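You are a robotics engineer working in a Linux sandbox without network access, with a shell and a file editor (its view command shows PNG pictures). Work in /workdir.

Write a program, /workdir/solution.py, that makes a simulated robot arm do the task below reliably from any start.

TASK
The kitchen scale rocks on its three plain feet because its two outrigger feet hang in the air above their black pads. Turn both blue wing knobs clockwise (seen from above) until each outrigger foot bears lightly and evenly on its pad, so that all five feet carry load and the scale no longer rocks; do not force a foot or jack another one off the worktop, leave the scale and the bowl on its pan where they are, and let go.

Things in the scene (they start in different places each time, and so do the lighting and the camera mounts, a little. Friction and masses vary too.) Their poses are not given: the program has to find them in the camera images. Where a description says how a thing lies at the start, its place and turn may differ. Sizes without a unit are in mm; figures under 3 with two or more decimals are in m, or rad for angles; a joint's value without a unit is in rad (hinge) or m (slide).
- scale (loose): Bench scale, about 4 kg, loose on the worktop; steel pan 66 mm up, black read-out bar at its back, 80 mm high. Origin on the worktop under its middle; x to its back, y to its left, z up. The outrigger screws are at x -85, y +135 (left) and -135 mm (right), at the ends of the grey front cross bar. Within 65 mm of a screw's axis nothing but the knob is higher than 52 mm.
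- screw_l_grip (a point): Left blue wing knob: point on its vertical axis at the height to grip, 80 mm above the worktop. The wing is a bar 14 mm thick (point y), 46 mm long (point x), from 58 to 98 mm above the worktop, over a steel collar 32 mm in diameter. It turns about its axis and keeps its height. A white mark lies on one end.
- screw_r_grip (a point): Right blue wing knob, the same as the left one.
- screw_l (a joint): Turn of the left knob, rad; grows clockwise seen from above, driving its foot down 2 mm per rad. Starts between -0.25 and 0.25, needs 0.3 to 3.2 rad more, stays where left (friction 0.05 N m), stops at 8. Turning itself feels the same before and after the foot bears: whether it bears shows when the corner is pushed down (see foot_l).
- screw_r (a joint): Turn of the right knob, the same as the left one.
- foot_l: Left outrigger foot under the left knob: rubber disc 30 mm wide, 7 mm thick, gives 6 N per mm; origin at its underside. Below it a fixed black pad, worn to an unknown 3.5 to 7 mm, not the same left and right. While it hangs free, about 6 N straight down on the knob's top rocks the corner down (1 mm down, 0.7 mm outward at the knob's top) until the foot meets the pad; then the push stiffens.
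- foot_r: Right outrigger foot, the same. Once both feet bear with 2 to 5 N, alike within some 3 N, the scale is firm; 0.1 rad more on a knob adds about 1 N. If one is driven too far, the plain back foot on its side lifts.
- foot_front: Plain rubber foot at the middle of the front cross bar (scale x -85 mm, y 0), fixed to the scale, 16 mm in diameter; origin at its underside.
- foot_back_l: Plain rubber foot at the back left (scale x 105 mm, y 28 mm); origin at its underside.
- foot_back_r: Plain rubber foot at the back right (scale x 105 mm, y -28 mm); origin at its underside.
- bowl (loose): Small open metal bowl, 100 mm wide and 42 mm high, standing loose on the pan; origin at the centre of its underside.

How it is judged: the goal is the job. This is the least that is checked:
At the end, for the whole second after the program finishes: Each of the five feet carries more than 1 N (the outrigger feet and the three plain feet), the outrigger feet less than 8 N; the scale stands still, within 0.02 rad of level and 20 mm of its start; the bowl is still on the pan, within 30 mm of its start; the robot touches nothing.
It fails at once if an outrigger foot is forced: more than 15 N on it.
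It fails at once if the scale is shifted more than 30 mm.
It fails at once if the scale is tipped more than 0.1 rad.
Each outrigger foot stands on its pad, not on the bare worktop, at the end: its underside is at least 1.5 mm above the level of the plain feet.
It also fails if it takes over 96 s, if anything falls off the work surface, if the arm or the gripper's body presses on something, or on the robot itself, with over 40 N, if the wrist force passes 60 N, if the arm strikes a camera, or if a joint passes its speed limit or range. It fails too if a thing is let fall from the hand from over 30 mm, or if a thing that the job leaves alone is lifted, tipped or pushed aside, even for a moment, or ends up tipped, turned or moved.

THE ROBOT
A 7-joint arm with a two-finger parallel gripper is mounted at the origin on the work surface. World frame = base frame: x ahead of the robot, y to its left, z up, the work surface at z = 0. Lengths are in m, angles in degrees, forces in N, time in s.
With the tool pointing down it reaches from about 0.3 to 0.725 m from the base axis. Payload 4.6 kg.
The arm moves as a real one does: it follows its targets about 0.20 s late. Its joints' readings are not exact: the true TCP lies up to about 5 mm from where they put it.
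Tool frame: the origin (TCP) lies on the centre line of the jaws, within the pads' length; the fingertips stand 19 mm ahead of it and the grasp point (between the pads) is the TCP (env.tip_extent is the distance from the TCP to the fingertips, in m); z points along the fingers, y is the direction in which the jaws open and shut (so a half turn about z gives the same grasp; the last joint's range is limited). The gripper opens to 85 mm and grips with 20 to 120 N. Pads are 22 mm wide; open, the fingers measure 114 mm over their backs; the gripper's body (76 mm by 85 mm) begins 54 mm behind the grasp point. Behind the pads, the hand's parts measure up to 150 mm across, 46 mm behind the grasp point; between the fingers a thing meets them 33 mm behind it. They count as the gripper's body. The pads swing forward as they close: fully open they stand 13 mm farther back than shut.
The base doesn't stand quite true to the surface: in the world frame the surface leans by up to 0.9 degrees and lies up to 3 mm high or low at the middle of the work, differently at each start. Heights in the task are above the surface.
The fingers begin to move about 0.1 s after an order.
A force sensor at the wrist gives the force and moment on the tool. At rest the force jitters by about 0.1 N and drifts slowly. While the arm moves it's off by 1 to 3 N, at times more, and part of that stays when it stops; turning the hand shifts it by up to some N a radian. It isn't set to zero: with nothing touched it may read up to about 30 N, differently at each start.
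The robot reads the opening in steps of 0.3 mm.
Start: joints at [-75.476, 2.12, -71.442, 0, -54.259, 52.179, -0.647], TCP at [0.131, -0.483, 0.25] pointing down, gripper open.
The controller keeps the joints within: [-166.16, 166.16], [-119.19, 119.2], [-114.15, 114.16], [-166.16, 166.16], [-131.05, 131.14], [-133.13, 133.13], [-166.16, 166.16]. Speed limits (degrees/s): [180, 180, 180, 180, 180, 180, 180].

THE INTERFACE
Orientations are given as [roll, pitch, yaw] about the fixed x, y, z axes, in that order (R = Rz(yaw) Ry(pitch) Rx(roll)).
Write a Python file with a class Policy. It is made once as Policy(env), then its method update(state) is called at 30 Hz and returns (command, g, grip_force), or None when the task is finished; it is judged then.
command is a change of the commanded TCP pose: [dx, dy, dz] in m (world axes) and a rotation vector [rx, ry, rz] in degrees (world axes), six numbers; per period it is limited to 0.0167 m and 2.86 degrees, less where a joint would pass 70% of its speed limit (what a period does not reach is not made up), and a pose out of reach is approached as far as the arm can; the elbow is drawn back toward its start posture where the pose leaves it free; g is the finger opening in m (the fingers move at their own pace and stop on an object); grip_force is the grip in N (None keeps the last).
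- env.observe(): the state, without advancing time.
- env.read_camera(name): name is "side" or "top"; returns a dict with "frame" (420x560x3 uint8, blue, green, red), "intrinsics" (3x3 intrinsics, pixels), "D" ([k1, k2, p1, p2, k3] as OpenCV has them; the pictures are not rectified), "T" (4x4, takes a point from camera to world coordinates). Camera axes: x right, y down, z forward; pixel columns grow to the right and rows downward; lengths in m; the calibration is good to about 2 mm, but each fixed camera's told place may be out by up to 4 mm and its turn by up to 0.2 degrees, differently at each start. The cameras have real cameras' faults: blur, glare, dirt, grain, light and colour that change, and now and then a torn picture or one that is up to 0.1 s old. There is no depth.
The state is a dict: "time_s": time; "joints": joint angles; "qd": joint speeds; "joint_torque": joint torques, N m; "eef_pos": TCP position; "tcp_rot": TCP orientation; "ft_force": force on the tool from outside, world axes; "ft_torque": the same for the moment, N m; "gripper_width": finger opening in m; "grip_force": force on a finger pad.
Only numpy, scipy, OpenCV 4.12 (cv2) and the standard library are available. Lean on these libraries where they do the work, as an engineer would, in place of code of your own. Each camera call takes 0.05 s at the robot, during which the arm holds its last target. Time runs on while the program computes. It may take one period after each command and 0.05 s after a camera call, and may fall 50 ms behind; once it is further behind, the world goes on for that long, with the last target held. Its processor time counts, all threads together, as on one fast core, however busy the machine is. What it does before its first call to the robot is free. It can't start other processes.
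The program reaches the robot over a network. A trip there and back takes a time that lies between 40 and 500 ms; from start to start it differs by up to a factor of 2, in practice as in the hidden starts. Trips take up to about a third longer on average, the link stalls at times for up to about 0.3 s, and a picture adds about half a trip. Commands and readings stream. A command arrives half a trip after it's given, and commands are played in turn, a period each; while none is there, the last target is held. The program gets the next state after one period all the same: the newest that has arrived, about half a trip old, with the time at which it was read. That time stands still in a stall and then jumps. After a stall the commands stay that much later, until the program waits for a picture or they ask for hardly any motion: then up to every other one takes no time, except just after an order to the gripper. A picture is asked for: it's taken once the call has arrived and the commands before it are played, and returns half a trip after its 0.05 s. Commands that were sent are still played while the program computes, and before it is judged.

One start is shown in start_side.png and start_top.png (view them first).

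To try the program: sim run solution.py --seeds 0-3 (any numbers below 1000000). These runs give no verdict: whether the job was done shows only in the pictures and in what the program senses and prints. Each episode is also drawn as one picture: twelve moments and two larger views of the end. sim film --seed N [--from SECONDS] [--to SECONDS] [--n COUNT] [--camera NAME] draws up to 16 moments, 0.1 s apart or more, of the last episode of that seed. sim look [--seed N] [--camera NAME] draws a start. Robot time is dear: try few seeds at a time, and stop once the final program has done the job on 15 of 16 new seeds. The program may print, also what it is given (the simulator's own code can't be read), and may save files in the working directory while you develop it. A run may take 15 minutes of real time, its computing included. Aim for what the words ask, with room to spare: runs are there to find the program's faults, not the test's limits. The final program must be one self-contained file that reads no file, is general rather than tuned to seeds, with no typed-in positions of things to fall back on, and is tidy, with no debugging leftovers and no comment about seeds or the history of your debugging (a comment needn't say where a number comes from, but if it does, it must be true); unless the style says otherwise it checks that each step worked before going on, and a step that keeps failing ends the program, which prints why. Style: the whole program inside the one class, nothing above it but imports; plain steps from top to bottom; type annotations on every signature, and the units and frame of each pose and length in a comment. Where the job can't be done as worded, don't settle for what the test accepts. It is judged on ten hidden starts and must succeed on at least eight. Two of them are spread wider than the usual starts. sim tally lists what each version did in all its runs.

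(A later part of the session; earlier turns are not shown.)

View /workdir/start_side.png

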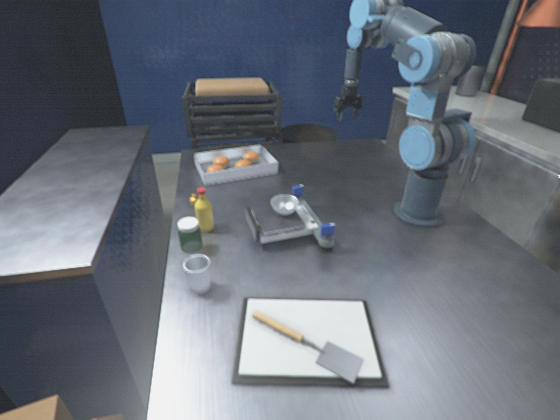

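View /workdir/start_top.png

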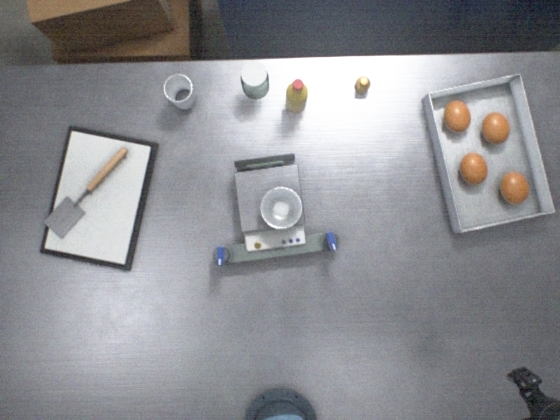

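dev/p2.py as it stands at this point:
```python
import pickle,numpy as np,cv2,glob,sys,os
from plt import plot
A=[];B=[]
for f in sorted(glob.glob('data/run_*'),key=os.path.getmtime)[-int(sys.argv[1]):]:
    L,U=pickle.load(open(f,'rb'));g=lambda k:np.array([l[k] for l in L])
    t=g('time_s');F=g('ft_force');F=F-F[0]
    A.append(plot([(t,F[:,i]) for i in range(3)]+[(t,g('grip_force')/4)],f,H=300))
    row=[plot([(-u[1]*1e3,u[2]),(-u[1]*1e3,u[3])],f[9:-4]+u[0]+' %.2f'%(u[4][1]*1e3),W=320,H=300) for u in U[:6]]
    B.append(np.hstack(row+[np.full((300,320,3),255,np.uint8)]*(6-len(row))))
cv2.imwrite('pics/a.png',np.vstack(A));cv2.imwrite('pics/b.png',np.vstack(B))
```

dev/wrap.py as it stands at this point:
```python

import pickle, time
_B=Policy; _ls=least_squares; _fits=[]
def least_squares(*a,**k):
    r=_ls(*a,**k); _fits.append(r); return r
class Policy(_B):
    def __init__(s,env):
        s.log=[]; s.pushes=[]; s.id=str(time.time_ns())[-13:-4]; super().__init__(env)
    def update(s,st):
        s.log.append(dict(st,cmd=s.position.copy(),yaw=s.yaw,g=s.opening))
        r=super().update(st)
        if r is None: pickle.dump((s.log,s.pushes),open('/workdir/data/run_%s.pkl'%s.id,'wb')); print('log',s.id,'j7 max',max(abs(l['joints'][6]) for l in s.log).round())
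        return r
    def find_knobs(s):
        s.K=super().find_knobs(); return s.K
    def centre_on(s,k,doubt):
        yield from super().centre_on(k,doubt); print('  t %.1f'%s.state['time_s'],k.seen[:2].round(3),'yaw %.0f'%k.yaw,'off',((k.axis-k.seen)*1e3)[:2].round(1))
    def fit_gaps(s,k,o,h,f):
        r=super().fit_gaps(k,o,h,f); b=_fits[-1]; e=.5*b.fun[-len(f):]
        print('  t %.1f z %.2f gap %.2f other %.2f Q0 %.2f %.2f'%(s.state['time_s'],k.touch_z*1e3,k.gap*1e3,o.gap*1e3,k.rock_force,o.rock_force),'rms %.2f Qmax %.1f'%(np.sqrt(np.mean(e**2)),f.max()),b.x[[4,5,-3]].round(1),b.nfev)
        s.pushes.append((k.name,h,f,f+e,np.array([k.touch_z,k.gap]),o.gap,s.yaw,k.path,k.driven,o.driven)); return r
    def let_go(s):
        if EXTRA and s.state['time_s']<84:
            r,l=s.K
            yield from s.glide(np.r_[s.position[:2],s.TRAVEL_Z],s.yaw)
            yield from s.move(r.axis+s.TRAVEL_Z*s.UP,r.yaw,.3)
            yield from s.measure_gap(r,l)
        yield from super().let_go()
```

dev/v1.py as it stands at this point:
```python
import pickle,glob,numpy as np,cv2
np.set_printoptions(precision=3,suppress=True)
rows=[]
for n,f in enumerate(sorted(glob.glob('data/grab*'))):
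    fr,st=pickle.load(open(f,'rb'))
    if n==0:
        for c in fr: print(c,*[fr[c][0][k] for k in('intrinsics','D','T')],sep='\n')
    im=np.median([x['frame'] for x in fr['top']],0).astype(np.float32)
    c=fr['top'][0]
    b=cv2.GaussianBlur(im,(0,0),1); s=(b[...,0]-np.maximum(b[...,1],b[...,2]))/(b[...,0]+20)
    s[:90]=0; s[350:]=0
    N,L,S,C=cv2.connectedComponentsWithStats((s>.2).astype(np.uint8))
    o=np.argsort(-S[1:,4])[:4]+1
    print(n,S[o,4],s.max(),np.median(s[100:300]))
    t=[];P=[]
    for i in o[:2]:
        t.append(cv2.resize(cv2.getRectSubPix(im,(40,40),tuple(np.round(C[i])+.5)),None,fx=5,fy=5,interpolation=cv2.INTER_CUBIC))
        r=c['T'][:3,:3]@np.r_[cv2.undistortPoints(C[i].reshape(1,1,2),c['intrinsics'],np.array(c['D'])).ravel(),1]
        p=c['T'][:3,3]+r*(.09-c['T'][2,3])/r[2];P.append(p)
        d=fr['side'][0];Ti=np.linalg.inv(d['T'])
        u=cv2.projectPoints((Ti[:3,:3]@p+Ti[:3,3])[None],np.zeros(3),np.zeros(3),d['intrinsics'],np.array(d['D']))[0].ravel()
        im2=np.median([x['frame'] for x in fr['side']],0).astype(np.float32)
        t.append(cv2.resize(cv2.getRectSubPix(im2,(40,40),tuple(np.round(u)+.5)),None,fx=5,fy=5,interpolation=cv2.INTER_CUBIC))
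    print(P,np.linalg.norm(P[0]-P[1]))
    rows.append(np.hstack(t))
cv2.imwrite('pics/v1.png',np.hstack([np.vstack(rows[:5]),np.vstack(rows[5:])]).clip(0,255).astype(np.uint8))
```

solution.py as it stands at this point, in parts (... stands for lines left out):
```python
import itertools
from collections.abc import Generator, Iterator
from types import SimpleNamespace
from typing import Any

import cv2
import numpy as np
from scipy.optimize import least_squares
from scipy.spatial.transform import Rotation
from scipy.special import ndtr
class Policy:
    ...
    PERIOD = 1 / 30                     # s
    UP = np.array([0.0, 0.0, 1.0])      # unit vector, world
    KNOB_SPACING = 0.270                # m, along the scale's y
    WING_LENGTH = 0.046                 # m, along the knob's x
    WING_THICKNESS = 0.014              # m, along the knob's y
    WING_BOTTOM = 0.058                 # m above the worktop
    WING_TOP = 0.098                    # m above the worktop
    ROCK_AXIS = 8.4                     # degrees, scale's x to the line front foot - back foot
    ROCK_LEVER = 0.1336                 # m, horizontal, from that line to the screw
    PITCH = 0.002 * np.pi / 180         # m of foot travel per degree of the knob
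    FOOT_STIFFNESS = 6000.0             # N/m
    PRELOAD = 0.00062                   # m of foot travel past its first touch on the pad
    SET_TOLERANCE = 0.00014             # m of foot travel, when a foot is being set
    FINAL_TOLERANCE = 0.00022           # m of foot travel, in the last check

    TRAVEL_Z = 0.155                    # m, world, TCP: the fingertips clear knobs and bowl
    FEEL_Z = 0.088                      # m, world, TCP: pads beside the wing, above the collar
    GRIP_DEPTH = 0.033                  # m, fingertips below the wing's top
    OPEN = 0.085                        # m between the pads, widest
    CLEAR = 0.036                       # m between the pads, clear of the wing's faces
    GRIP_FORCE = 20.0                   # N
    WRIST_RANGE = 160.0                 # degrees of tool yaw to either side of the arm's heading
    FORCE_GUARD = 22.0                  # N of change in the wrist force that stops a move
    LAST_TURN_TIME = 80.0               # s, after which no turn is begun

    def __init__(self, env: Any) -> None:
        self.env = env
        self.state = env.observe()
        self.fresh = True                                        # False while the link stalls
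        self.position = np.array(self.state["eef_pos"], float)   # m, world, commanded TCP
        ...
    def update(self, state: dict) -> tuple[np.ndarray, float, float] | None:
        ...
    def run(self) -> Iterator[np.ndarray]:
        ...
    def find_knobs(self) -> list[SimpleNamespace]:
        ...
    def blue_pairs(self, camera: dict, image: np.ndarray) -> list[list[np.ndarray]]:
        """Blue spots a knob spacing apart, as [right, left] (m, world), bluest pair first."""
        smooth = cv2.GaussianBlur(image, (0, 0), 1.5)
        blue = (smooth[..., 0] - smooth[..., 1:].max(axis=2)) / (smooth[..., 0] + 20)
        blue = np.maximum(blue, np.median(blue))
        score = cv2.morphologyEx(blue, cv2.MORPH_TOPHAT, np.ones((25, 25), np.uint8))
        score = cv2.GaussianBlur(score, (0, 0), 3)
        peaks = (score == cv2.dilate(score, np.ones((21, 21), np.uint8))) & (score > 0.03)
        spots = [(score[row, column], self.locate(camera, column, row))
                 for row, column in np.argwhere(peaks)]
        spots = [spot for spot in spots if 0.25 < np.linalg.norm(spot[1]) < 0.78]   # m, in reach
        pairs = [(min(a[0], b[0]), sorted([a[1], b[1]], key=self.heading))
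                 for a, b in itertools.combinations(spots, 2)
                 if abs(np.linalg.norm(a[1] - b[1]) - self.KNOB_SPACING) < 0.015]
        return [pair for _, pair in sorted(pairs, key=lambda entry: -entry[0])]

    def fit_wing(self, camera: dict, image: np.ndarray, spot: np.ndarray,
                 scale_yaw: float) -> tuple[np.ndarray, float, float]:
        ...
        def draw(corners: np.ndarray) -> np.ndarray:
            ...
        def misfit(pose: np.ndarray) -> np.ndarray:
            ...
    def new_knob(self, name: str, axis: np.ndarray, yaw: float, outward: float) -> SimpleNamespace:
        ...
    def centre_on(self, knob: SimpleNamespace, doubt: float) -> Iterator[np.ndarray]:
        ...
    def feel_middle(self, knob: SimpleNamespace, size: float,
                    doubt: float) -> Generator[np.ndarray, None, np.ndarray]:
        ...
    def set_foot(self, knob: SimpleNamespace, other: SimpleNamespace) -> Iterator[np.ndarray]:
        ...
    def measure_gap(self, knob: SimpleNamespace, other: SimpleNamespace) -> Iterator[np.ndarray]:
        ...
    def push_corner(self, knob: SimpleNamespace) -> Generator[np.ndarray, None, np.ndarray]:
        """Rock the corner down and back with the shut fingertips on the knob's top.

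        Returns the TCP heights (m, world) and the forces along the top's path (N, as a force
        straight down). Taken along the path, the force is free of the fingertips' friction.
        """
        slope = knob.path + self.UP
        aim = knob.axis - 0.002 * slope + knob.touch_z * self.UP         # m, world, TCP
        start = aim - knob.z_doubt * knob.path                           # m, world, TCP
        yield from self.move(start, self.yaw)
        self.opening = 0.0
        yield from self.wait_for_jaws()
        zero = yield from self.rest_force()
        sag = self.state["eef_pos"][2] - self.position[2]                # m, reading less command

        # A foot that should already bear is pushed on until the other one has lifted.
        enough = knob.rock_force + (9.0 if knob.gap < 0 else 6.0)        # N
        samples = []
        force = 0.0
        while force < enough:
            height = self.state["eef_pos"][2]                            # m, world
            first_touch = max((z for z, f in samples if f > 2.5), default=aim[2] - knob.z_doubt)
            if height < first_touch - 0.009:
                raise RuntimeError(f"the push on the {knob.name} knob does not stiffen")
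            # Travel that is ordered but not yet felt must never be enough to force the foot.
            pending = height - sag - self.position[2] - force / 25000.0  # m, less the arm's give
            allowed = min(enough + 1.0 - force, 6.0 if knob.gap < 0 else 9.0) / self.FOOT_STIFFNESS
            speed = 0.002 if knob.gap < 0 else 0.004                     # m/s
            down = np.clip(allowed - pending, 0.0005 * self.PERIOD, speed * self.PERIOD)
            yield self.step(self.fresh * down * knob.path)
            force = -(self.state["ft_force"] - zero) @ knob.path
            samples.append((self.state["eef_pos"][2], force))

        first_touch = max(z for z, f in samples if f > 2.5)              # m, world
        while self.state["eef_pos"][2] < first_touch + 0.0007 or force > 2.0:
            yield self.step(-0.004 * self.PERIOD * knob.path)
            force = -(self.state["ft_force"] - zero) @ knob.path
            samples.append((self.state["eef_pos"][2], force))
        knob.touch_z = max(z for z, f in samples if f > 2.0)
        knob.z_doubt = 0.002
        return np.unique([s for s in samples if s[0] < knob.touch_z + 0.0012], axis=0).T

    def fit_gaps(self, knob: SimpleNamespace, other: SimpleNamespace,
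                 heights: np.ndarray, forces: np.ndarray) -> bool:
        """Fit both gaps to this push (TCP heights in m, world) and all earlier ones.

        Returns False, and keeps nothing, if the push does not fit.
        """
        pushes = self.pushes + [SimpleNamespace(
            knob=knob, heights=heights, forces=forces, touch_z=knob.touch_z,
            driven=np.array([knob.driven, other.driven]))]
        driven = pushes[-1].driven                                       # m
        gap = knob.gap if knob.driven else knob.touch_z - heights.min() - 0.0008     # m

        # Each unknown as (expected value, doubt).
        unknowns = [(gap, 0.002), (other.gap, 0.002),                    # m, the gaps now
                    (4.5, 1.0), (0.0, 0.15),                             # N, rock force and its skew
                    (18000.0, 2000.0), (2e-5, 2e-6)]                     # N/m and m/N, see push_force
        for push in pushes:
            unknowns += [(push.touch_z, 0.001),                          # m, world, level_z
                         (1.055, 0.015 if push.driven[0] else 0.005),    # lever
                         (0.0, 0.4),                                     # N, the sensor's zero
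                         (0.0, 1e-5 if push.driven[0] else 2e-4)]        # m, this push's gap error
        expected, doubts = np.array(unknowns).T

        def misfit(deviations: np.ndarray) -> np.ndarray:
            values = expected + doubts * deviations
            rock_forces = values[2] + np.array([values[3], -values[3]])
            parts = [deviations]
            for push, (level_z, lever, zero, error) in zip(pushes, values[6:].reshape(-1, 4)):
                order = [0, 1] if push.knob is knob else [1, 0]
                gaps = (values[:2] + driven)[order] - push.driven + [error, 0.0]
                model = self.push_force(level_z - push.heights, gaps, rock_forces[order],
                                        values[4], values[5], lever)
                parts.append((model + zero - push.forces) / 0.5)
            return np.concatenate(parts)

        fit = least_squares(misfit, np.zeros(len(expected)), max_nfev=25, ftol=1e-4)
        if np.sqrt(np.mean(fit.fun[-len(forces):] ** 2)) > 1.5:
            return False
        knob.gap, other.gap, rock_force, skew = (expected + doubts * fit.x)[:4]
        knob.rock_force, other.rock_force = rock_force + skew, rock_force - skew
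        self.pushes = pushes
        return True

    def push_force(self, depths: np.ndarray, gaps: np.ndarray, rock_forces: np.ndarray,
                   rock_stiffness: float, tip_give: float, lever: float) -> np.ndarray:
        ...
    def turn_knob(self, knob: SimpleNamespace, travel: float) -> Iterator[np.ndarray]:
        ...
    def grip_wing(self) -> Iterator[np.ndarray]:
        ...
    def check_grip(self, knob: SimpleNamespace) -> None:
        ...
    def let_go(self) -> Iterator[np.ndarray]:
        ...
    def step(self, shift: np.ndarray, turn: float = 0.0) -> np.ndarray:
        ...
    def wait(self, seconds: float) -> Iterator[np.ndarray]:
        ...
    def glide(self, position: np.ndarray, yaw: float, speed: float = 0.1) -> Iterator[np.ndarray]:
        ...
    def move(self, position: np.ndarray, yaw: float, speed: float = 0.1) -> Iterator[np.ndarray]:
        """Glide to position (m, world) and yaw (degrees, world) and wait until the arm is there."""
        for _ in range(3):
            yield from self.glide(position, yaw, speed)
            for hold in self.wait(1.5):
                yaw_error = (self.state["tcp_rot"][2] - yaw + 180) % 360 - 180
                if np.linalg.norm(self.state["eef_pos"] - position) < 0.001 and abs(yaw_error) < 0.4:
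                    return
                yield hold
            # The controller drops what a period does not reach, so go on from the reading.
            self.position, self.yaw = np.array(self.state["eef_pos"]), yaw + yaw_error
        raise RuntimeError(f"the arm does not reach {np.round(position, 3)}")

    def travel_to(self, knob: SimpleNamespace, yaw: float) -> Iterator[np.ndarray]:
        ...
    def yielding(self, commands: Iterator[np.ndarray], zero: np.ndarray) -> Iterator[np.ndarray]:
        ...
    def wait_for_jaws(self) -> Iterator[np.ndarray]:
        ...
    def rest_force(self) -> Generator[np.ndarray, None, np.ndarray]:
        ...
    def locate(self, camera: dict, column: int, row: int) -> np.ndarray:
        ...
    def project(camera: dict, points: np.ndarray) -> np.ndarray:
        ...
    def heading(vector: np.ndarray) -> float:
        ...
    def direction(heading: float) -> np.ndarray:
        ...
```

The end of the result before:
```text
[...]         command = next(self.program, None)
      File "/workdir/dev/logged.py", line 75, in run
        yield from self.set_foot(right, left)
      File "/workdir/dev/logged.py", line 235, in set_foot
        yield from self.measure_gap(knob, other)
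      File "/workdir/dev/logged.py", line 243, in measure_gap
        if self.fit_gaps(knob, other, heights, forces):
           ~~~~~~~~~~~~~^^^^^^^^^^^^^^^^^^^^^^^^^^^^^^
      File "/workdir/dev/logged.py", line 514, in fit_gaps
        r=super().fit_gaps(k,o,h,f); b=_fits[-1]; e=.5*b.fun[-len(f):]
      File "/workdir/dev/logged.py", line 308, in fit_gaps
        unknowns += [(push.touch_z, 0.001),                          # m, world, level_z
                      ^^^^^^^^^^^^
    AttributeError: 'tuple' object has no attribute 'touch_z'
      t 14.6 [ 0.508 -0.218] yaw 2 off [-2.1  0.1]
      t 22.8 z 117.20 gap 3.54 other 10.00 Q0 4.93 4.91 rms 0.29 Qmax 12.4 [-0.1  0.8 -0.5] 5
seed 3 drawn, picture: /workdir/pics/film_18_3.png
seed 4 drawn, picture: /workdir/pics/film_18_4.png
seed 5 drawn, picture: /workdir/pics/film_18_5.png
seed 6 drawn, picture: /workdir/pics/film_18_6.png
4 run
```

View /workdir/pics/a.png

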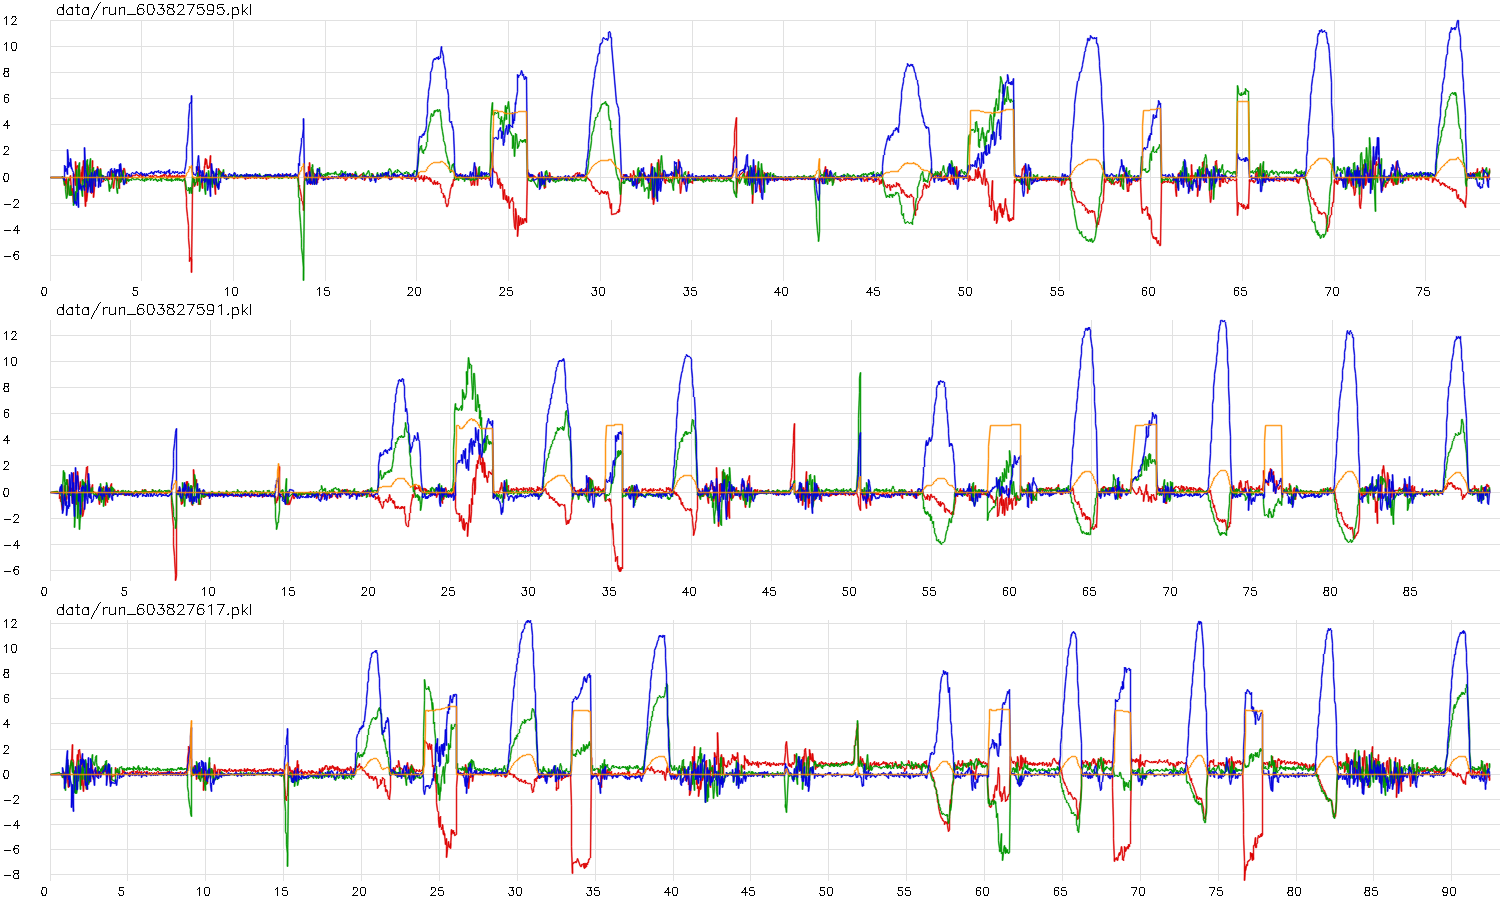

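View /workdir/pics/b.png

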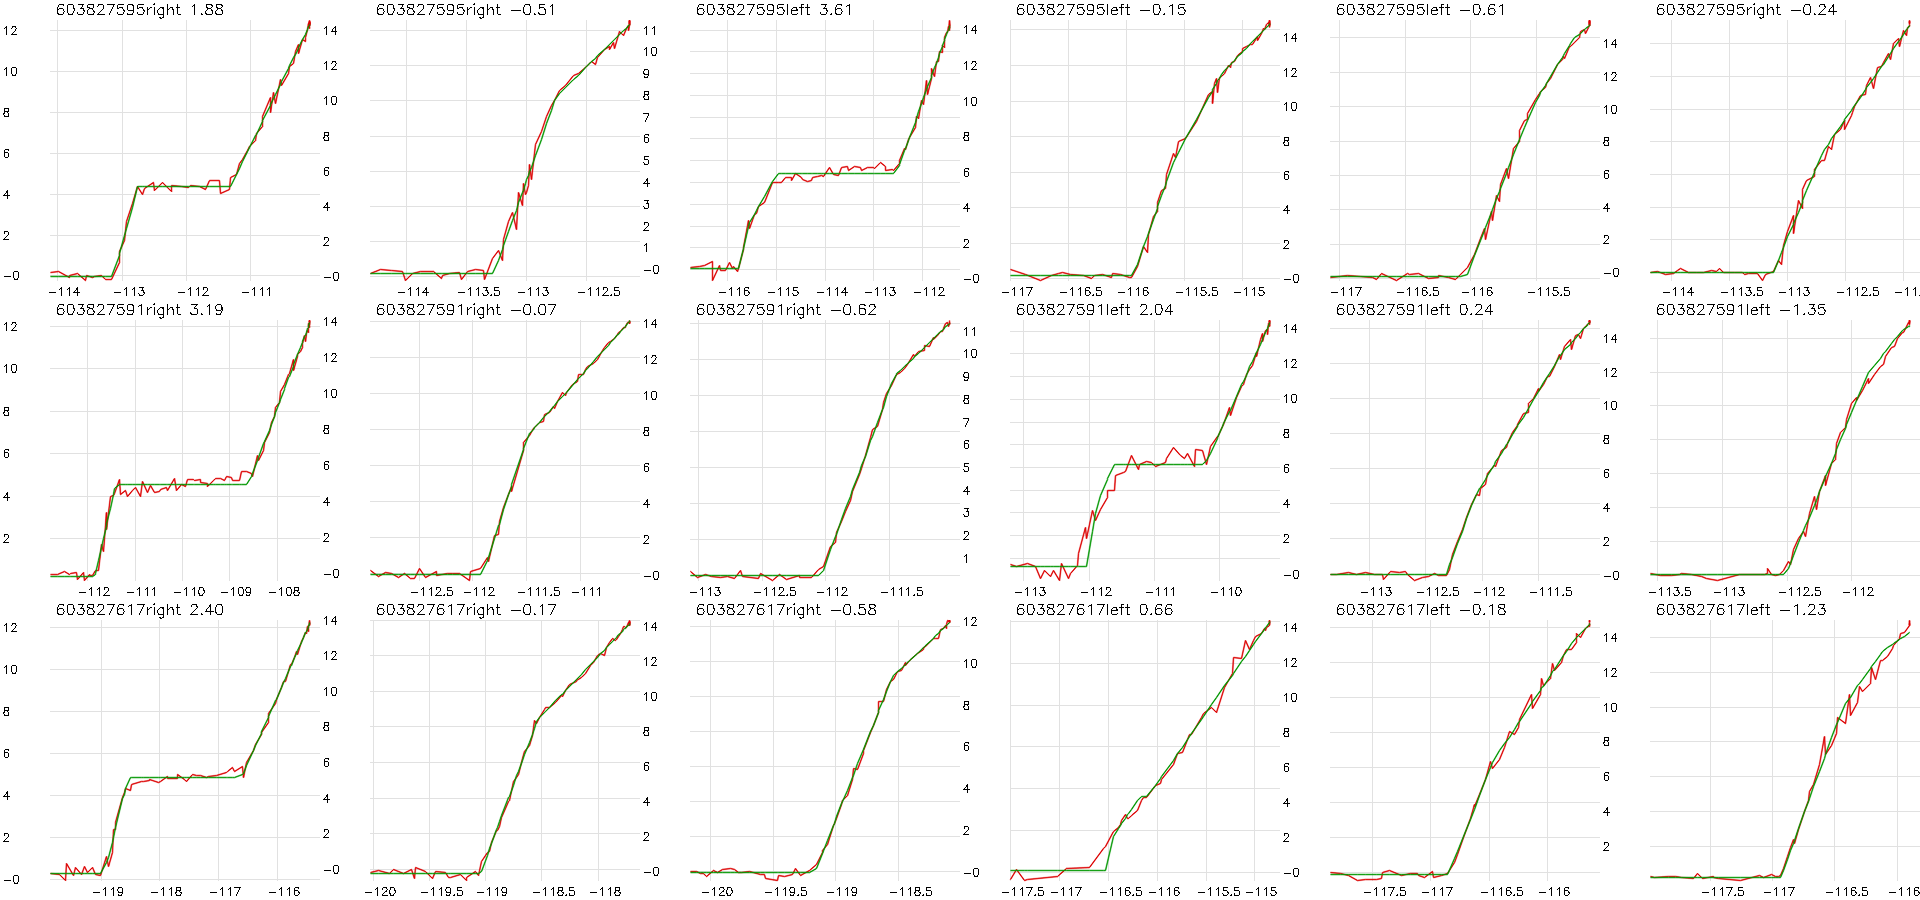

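```bash
cd /workdir; sed -i 's/s\.pushes/s.plog/g' dev/wrap.py; (cat solution.py; echo EXTRA=True; cat dev/wrap.py) > dev/logged.py; sim run dev/logged.py --seeds 4-6 | grep -v "foot: "; python3 dev/p2.py 3
```

View /workdir/pics/a.png

View /workdir/pics/b.png

```text
seed 4: ran (77.18 s, 0.11 s of it while the program computed)
  peaks (forces smoothed over 0.04 s; joint_speed as a share of its limit): {'wrist_N': 13.13, 'joint_speed': 0.43}
  printed:
      t 14.6 [ 0.474 -0.098] yaw -27 off [-0.1 -1.2]
      t 21.5 z 118.72 gap 2.44 other 10.00 Q0 4.11 4.12 rms 0.18 Qmax 12.3 [-0.1 -0.3  0.2] 8
      t 31.1 z 118.91 gap -0.43 other 10.00 Q0 4.07 4.08 rms 0.16 Qmax 13.7 [-0.3  0.  -0.3] 7
      t 39.8 z 118.97 gap -0.61 other 10.00 Q0 4.08 4.09 rms 0.13 Qmax 13.8 [-0.3 -0.  -0.1] 7
      t 50.8 [0.619 0.129] yaw 133 off [ 1.3 -2. ]
      t 57.1 z 116.63 gap 0.89 other -0.59 Q0 4.25 4.13 rms 0.26 Qmax 11.9 [-0.3 -0.   0.1] 8
      t 66.1 z 116.79 gap -0.56 other -0.59 Q0 4.22 4.14 rms 0.27 Qmax 15.3 [-0.1 -0.3  0.3] 8
    Done: the right foot is pressed in by 0.59 mm, the left by 0.56 mm.
      t 74.6 z 118.92 gap -0.61 other -0.52 Q0 4.11 4.28 rms 0.19 Qmax 14.3 [-0.4 -0.6  0.3] 10
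    log 778113311 j7 max 122.0
seed 5: ran (66.31 s, 0.11 s of it while the program computed)
  peaks (forces smoothed over 0.04 s; joint_speed as a share of its limit): {'wrist_N': 12.81, 'joint_speed': 0.43}
  printed:
      t 14.6 [ 0.477 -0.004] yaw -19 off [-1.  -2.8]
      t 21.7 z 114.41 gap 0.44 other 10.00 Q0 4.52 4.52 rms 0.19 Qmax 12.3 [-0.2 -0.   0.1] 5
      t 30.2 z 114.61 gap -0.59 other 10.00 Q0 4.50 4.50 rms 0.16 Qmax 14.5 [-0.2 -0.   0.1] 5
      t 41.1 [0.519 0.262] yaw 158 off [-1.1 -3.6]
      t 46.8 z 117.52 gap 2.39 other -0.66 Q0 4.23 4.29 rms 0.23 Qmax 12.0 [-0.1  0.1  0. ] 13
      t 56.4 z 117.77 gap -0.50 other -0.62 Q0 4.23 4.36 rms 0.17 Qmax 14.5 [-0.2 -0.  -0.2] 17
    Done: the right foot is pressed in by 0.62 mm, the left by 0.50 mm.
      t 63.7 z 114.49 gap -0.62 other -0.53 Q0 4.40 4.20 rms 0.16 Qmax 14.6 [-0.2 -0.1  0.3] 9
    log 778113283 j7 max 133.0
seed 6: ran (74.85 s, 0.07 s of it while the program computed)
  peaks (forces smoothed over 0.04 s; joint_speed as a share of its limit): {'wrist_N': 12.63, 'joint_speed': 0.43}
  printed:
      t 14.6 [ 0.508 -0.218] yaw 2 off [-2.1  0.1]
      t 22.8 z 117.20 gap 3.54 other 10.00 Q0 4.93 4.91 rms 0.29 Qmax 12.4 [-0.1  0.8 -0.5] 5
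      t 32.5 z 117.41 gap -0.47 other 10.00 Q0 4.91 4.90 rms 0.22 Qmax 14.9 [0.3 0.6 0. ] 5
      t 40.7 z 117.44 gap -0.59 other 10.00 Q0 4.91 4.89 rms 0.15 Qmax 14.8 [ 0.5  0.3 -0.4] 5
      t 50.9 [0.467 0.049] yaw -0 off [-0.7 -0.6]
      t 56.9 z 118.29 gap 1.61 other -0.64 Q0 4.32 4.76 rms 0.16 Qmax 12.4 [ 0.9  0.6 -0. ] 7
      t 65.8 z 118.49 gap -0.49 other -0.63 Q0 4.30 4.77 rms 0.17 Qmax 14.8 [ 0.8  0.5 -0.1] 10
    Done: the right foot is pressed in by 0.63 mm, the left by 0.49 mm.
      t 72.4 z 117.30 gap -0.63 other -0.55 Q0 4.75 4.25 rms 0.16 Qmax 15.6 [1.  0.6 0.2] 12
    log 778113282 j7 max 97.0
seed 4 drawn, picture: /workdir/pics/film_21_4.png
seed 5 drawn, picture: /workdir/pics/film_21_5.png
seed 6 drawn, picture: /workdir/pics/film_21_6.png
3 run
```

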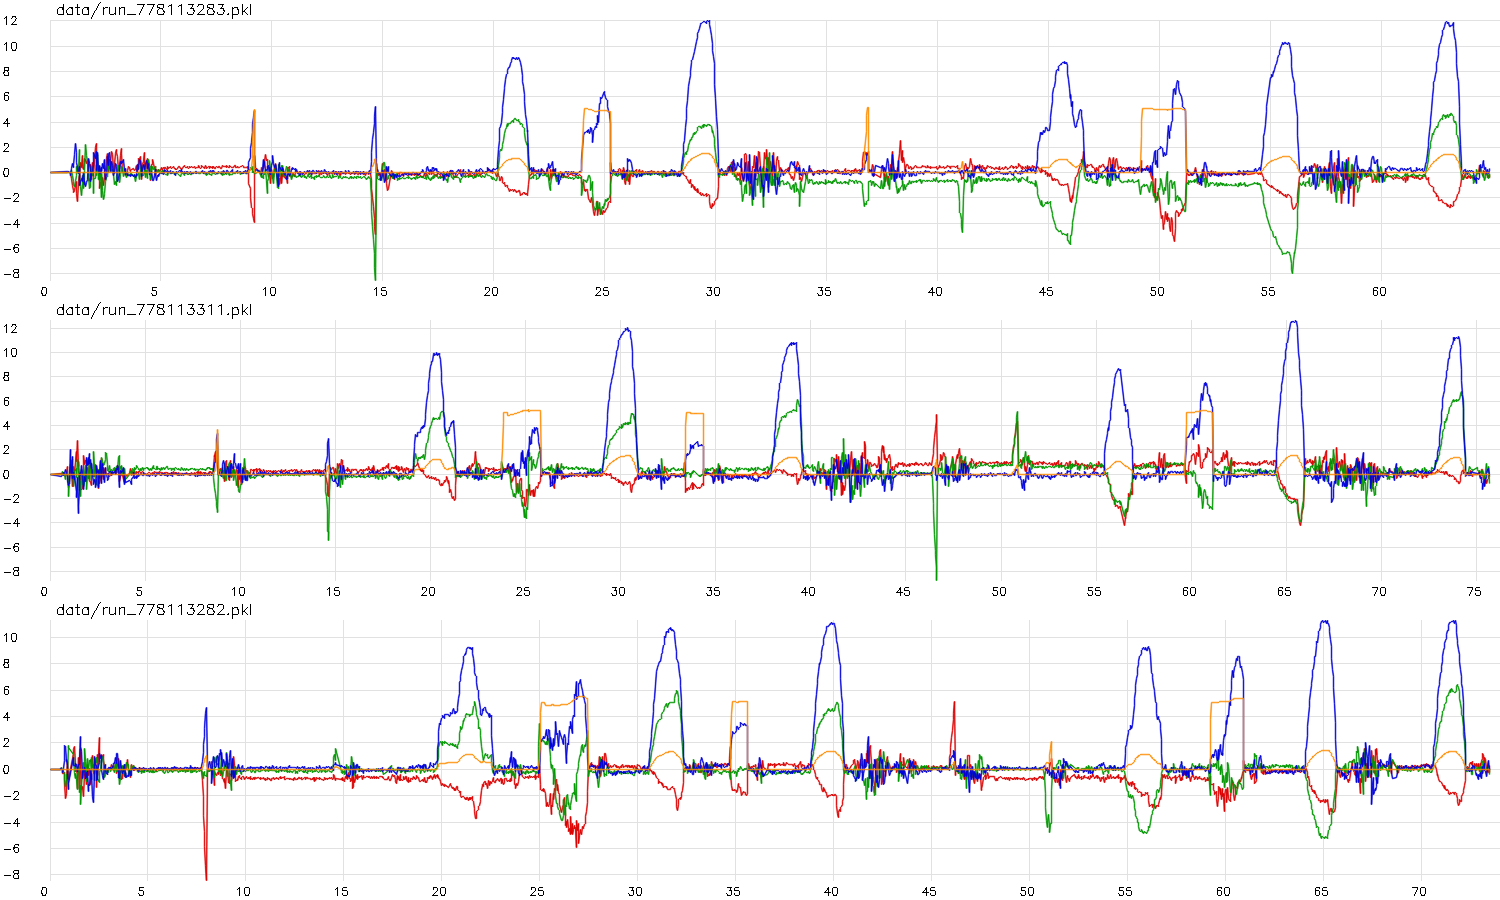

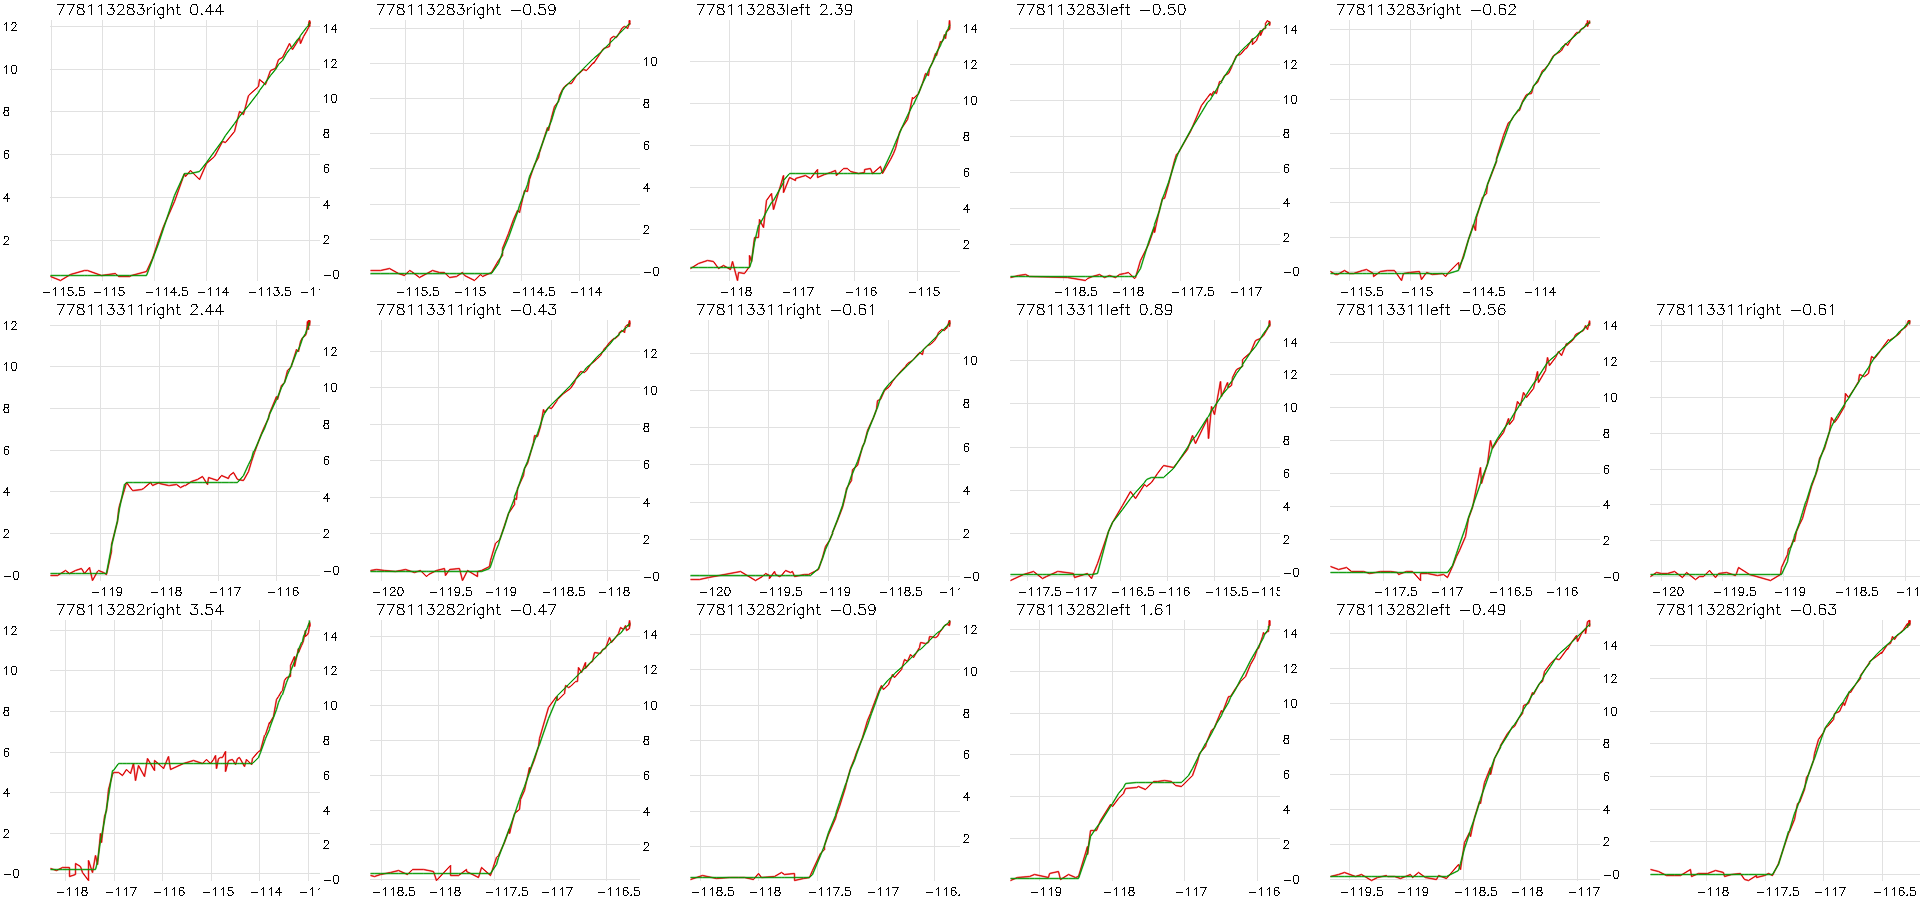

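```bash
cd /workdir; python3 - <<'E'
s=open('solution.py').read()
def rep(a,b):
    global s
    assert s.count(a)==1,a
    s=s.replace(a,b)
def between(a,b,new):
    global s
    i=s.index(a);j=s.index(b,i);s=s[:i]+new+s[j:]
rep("from types import","from operator import itemgetter\nfrom types import")
rep("key=lambda entry: -entry[0])","key=itemgetter(0), reverse=True)")
rep("LAST_TURN_TIME = 80.0","LAST_TURN_TIME = 78.0")
rep('''                if np.linalg.norm(self.state["eef_pos"] - position) < 0.001 and abs(yaw_error) < 0.4:
''','''                distance = np.linalg.norm(self.state["eef_pos"] - self.position)     # m
                if distance < 0.001 and abs(yaw_error) < 0.4:
''')
rep("% 360 - 180\n","% 360 - 180       # degrees\n")
between("        # A foot that should already bear","    def fit_gaps",'''        # Final force (N), speed (m/s) and the most travel (m) ordered but not yet felt.
        # A foot that should already bear is pushed more gently, until the other one has lifted.
        if knob.gap < 0:
            enough, speed, lead = knob.rock_force + 8.7, 0.002, 0.0010
        else:
            enough, speed, lead = knob.rock_force + 6.0, 0.004, 0.0015
        samples = []
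        force = 0.0                                                      # N
        height = free_z = start[2]                                       # m, world, TCP
        while force < enough:
            if free_z < aim[2] - knob.z_doubt - 0.002:
                raise RuntimeError(f"the fingertips do not find the top of the {knob.name} knob")
            if height < free_z - 0.009:
                raise RuntimeError(f"the push on the {knob.name} knob does not stiffen")
            # Bounding the pending travel keeps a late reading from forcing the foot.
            pending = height - sag - self.position[2] - force / 25000.0  # m, less the arm's give
            allowed = min((enough + 1.0 - force) / self.FOOT_STIFFNESS, lead)        # m
            down = np.clip(allowed - pending, 0.0005 * self.PERIOD, speed * self.PERIOD)     # m
            yield self.step(self.fresh * down * knob.path)
            height, force = self.state["eef_pos"][2], (zero - self.state["ft_force"]) @ knob.path
            samples.append((height, force))
            if force < self.TOUCH_FORCE:
                free_z = height

        while height < free_z + 0.0008:
            yield self.step(self.fresh * -0.004 * self.PERIOD * knob.path)
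            height, force = self.state["eef_pos"][2], (zero - self.state["ft_force"]) @ knob.path
            samples.append((height, force))
        knob.touch_z = min((z for z, f in samples if f < self.TOUCH_FORCE), default=free_z)
        knob.z_doubt = 0.0022                                            # m
        return np.unique([(z, f) for z, f in samples if z < knob.touch_z + 0.0012], axis=0).T

''')
rep("    WRIST_RANGE =","    TOUCH_FORCE = 2.0                   # N: above the sensor's noise, below the rocking force\n    WRIST_RANGE =")
between("        for push in pushes:\n            unknowns","        expected, doubts",'''        for push in pushes:
            # A knob's first push tilts the scale most and comes before the jaws align the wing.
            first = push.driven[0] == 0
            unknowns += [(push.touch_z, 0.001),                          # m, world, level_z
                         (1.055, 0.005 if first else 0.015),             # lever
                         (0.0, 0.4),                                     # N, the sensor's zero
                         (-1e-4, 2e-4) if first else (0.0, 1e-5)]        # m, this push's gap error
''')
open('solution.py','w').write(s)
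s=open('dev/wrap.py').read()
s+='''        if EXTRA and s.state['time_s']<88:
            yield from s.move(np.array([.2,-.45,.25]),s.yaw if s.yaw<60 else 60,.4)
            K=_B.find_knobs(s); print('  knobs moved mm',[((a.seen-b.seen)*1e3)[:2].round(1) for a,b in zip(K,s.K)])
            cv2.imwrite('/workdir/data/ba_%s.png'%s.id,np.hstack([s.im0,s.shot()]))
    def shot(s):
        c=[s.env.read_camera('top') for i in range(3)]; u=s.project(c[0],((s.K[0].seen+s.K[1].seen)/2+[.06,0,.08])[None])[0].round()
        return cv2.getRectSubPix(np.median([x['frame'] for x in c],0).astype(np.uint8),(161,141),tuple(u))
'''
s=s.replace("            K=_B.find_knobs(s); print('  knobs moved mm',[((a.seen-b.seen)*1e3)[:2].round(1) for a,b in zip(K,s.K)])\n","")
s=s.replace("s.K=super().find_knobs(); return","s.K=super().find_knobs(); s.im0=s.shot(); return")
open('dev/wrap.py','w').write(s)
E
for s in $(seq 100 147); do sim look --seed $s --camera top >/dev/null; done
cat > dev/v3.py <<'E'
import sys,pickle,glob,cv2,numpy as np
sys.path.insert(0,'.');from solution import Policy
P=Policy.__new__(Policy);G=[pickle.load(open(f,'rb'))[0]['top'] for f in sorted(glob.glob('data/grab*'))];cam=G[0][0];T=[]
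for n,(c,im) in enumerate([(g[0],g[0]['frame']) for g in G]+[(cam,cv2.imread('pics/look_%d.png'%s)) for s in range(100,148)]):
    f=im.astype(np.float32);pr=P.blue_pairs(c,f);im=im.copy()
    if pr:
        y=P.heading(pr[0][1]-pr[0][0])-90;o=[P.fit_wing(c,f,p,y) for p in pr[0]]
        print(n,len(pr),'yaw %.0f d %.1f'%(y,1e3*np.linalg.norm(o[0][0]-o[1][0])),[(round(float(x[1]-y)),round(float(x[2]),2),round(float(np.linalg.norm(x[0])),2)) for x in o])
        for x in o: cv2.circle(im,tuple(map(int,P.project(c,x[0][None]+[0,0,.09])[0])),16,(0,0,255),2)
    else: print(n,'NONE')
    if n>=10:T.append(cv2.resize(im[50:330,100:460],None,fx=.55,fy=.55,interpolation=cv2.INTER_AREA))
cv2.imwrite('pics/v3.png',np.vstack([np.hstack(T[i:i+8]) for i in range(0,48,8)]))
E
python3 dev/v3.py
```

View /workdir/pics/v3.png

```text
0 1 yaw 9 d 269.0 [(-10, 0.89, 0.58), (-6, 0.94, 0.49)]
1 1 yaw 12 d 269.5 [(2, 0.91, 0.57), (5, 0.93, 0.49)]
2 1 yaw -10 d 270.1 [(-3, 0.89, 0.48), (0, 0.91, 0.52)]
3 1 yaw -23 d 270.8 [(10, 0.91, 0.46), (-8, 0.93, 0.57)]
4 1 yaw -32 d 269.1 [(5, 0.92, 0.48), (-15, 0.94, 0.63)]
5 1 yaw -8 d 269.8 [(-11, 0.87, 0.48), (-14, 0.94, 0.58)]
6 1 yaw 9 d 270.6 [(-7, 0.94, 0.55), (-10, 0.95, 0.47)]
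7 1 yaw -27 d 270.7 [(-1, 0.91, 0.43), (-1, 0.95, 0.61)]
8 1 yaw 32 d 270.3 [(3, 0.94, 0.57), (-10, 0.94, 0.47)]
9 1 yaw -4 d 270.0 [(-7, 0.86, 0.51), (-14, 0.89, 0.48)]
[ WARN:0@0.557] global loadsave.cpp:275 findDecoder imread_('pics/look_100.png'): can't open/read file: check file path/integrity
[ WARN:0@0.557] global loadsave.cpp:275 findDecoder imread_('pics/look_101.png'): can't open/read file: check file path/integrity
[ WARN:0@0.557] global loadsave.cpp:275 findDecoder imread_('pics/look_102.png'): can't open/read file: check file path/integrity
[ WARN:0@0.557] global loadsave.cpp:275 findDecoder imread_('pics/look_103.png'): can't open/read file: check file path/integrity
[ WARN:0@0.557] global loadsave.cpp:275 findDecoder imread_('pics/look_104.png'): can't open/read file: check file path/integrity
[ WARN:0@0.557] global loadsave.cpp:275 findDecoder imread_('pics/look_105.png'): can't open/read file: check file path/integrity
[ WARN:0@0.557] global loadsave.cpp:275 findDecoder imread_('pics/look_106.png'): can't open/read file: check file path/integrity
[ WARN:0@0.557] global loadsave.cpp:275 findDecoder imread_('pics/look_107.png'): can't open/read file: check file path/integrity
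[ WARN:0@0.557] global loadsave.cpp:275 findDecoder imread_('pics/look_108.png'): can't open/read file: check file path/integrity
[ WARN:0@0.557] global loadsave.cpp:275 findDecoder imread_('pics/look_109.png'): can't open/read file: check file path/integrity
[ WARN:0@0.557] global loadsave.cpp:275 findDecoder imread_('pics/look_110.png'): can't open/read file: check file path/integrity
[ WARN:0@0.557] global loadsave.cpp:275 findDecoder imread_('pics/look_111.png'): can't open/read file: check file path/integrity
[ WARN:0@0.557] global loadsave.cpp:275 findDecoder imread_('pics/look_112.png'): can't open/read file: check file path/integrity
[ WARN:0@0.557] global loadsave.cpp:275 findDecoder imread_('pics/look_113.png'): can't open/read file: check file path/integrity
[ WARN:0@0.557] global loadsave.cpp:275 findDecoder imread_('pics/look_114.png'): can't open/read file: check file path/integrity
[ WARN:0@0.557] global loadsave.cpp:275 findDecoder imread_('pics/look_115.png'): can't open/read file: check file path/integrity
[ WARN:0@0.557] global loadsave.cpp:275 findDecoder imread_('pics/look_116.png'): can't open/read file: check file path/integrity
[ WARN:0@0.557] global loadsave.cpp:275 findDecoder imread_('pics/look_117.png'): can't open/read file: check file path/integrity
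[ WARN:0@0.557] global loadsave.cpp:275 findDecoder imread_('pics/look_118.png'): can't open/read file: check file path/integrity
[ WARN:0@0.557] global loadsave.cpp:275 findDecoder imread_('pics/look_119.png'): can't open/read file: check file path/integrity
[ WARN:0@0.557] global loadsave.cpp:275 findDecoder imread_('pics/look_120.png'): can't open/read file: check file path/integrity
[ WARN:0@0.557] global loadsave.cpp:275 findDecoder imread_('pics/look_121.png'): can't open/read file: check file path/integrity
[ WARN:0@0.557] global loadsave.cpp:275 findDecoder imread_('pics/look_122.png'): can't open/read file: check file path/integrity
[ WARN:0@0.557] global loadsave.cpp:275 findDecoder imread_('pics/look_123.png'): can't open/read file: check file path/integrity
[ WARN:0@0.557] global loadsave.cpp:275 findDecoder imread_('pics/look_124.png'): can't open/read file: check file path/integrity
[ WARN:0@0.557] global loadsave.cpp:275 findDecoder imread_('pics/look_125.png'): can't open/read file: check file path/integrity
[ WARN:0@0.557] global loadsave.cpp:275 findDecoder imread_('pics/look_126.png'): can't open/read file: check file path/integrity
[ WARN:0@0.557] global loadsave.cpp:275 findDecoder imread_('pics/look_127.png'): can't open/read file: check file path/integrity
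[ WARN:0@0.557] global loadsave.cpp:275 findDecoder imread_('pics/look_128.png'): can't open/read file: check file path/integrity
[ WARN:0@0.557] global loadsave.cpp:275 findDecoder imread_('pics/look_129.png'): can't open/read file: check file path/integrity
[ WARN:0@0.557] global loadsave.cpp:275 findDecoder imread_('pics/look_130.png'): can't open/read file: check file path/integrity
[ WARN:0@0.557] global loadsave.cpp:275 findDecoder imread_('pics/look_131.png'): can't open/read file: check file path/integrity
[ WARN:0@0.557] global loadsave.cpp:275 findDecoder imread_('pics/look_132.png'): can't open/read file: check file path/integrity
[ WARN:0@0.557] global loadsave.cpp:275 findDecoder imread_('pics/look_133.png'): can't open/read file: check file path/integrity
[ WARN:0@0.557] global loadsave.cpp:275 findDecoder imread_('pics/look_134.png'): can't open/read file: check file path/integrity
[ WARN:0@0.557] global loadsave.cpp:275 findDecoder imread_('pics/look_135.png'): can't open/read file: check file path/integrity
[ WARN:0@0.557] global loadsave.cpp:275 findDecoder imread_('pics/look_136.png'): can't open/read file: check file path/integrity
[ WARN:0@0.557] global loadsave.cpp:275 findDecoder imread_('pics/look_137.png'): can't open/read file: check file path/integrity
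[ WARN:0@0.557] global loadsave.cpp:275 findDecoder imread_('pics/look_138.png'): can't open/read file: check file path/integrity
[ WARN:0@0.557] global loadsave.cpp:275 findDecoder imread_('pics/look_139.png'): can't open/read file: check file path/integrity
[ WARN:0@0.557] global loadsave.cpp:275 findDecoder imread_('pics/look_140.png'): can't open/read file: check file path/integrity
[ WARN:0@0.557] global loadsave.cpp:275 findDecoder imread_('pics/look_141.png'): can't open/read file: check file path/integrity
[ WARN:0@0.557] global loadsave.cpp:275 findDecoder imread_('pics/look_142.png'): can't open/read file: check file path/integrity
[ WARN:0@0.557] global loadsave.cpp:275 findDecoder imread_('pics/look_143.png'): can't open/read file: check file path/integrity
[ WARN:0@0.557] global loadsave.cpp:275 findDecoder imread_('pics/look_144.png'): can't open/read file: check file path/integrity
[ WARN:0@0.557] global loadsave.cpp:275 findDecoder imread_('pics/look_145.png'): can't open/read file: check file path/integrity
[ WARN:0@0.557] global loadsave.cpp:275 findDecoder imread_('pics/look_146.png'): can't open/read file: check file path/integrity
[ WARN:0@0.557] global loadsave.cpp:275 findDecoder imread_('pics/look_147.png'): can't open/read file: check file path/integrity
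Traceback (most recent call last):
  File "/workdir/dev/v3.py", line 5, in <module>
    f=im.astype(np.float32);pr=P.blue_pairs(c,f);im=im.copy()
      ^^^^^^^^^
AttributeError: 'NoneType' object has no attribute 'astype'
```

```text
The path /workdir/pics/v3.png does not exist. Please provide a valid path.
```

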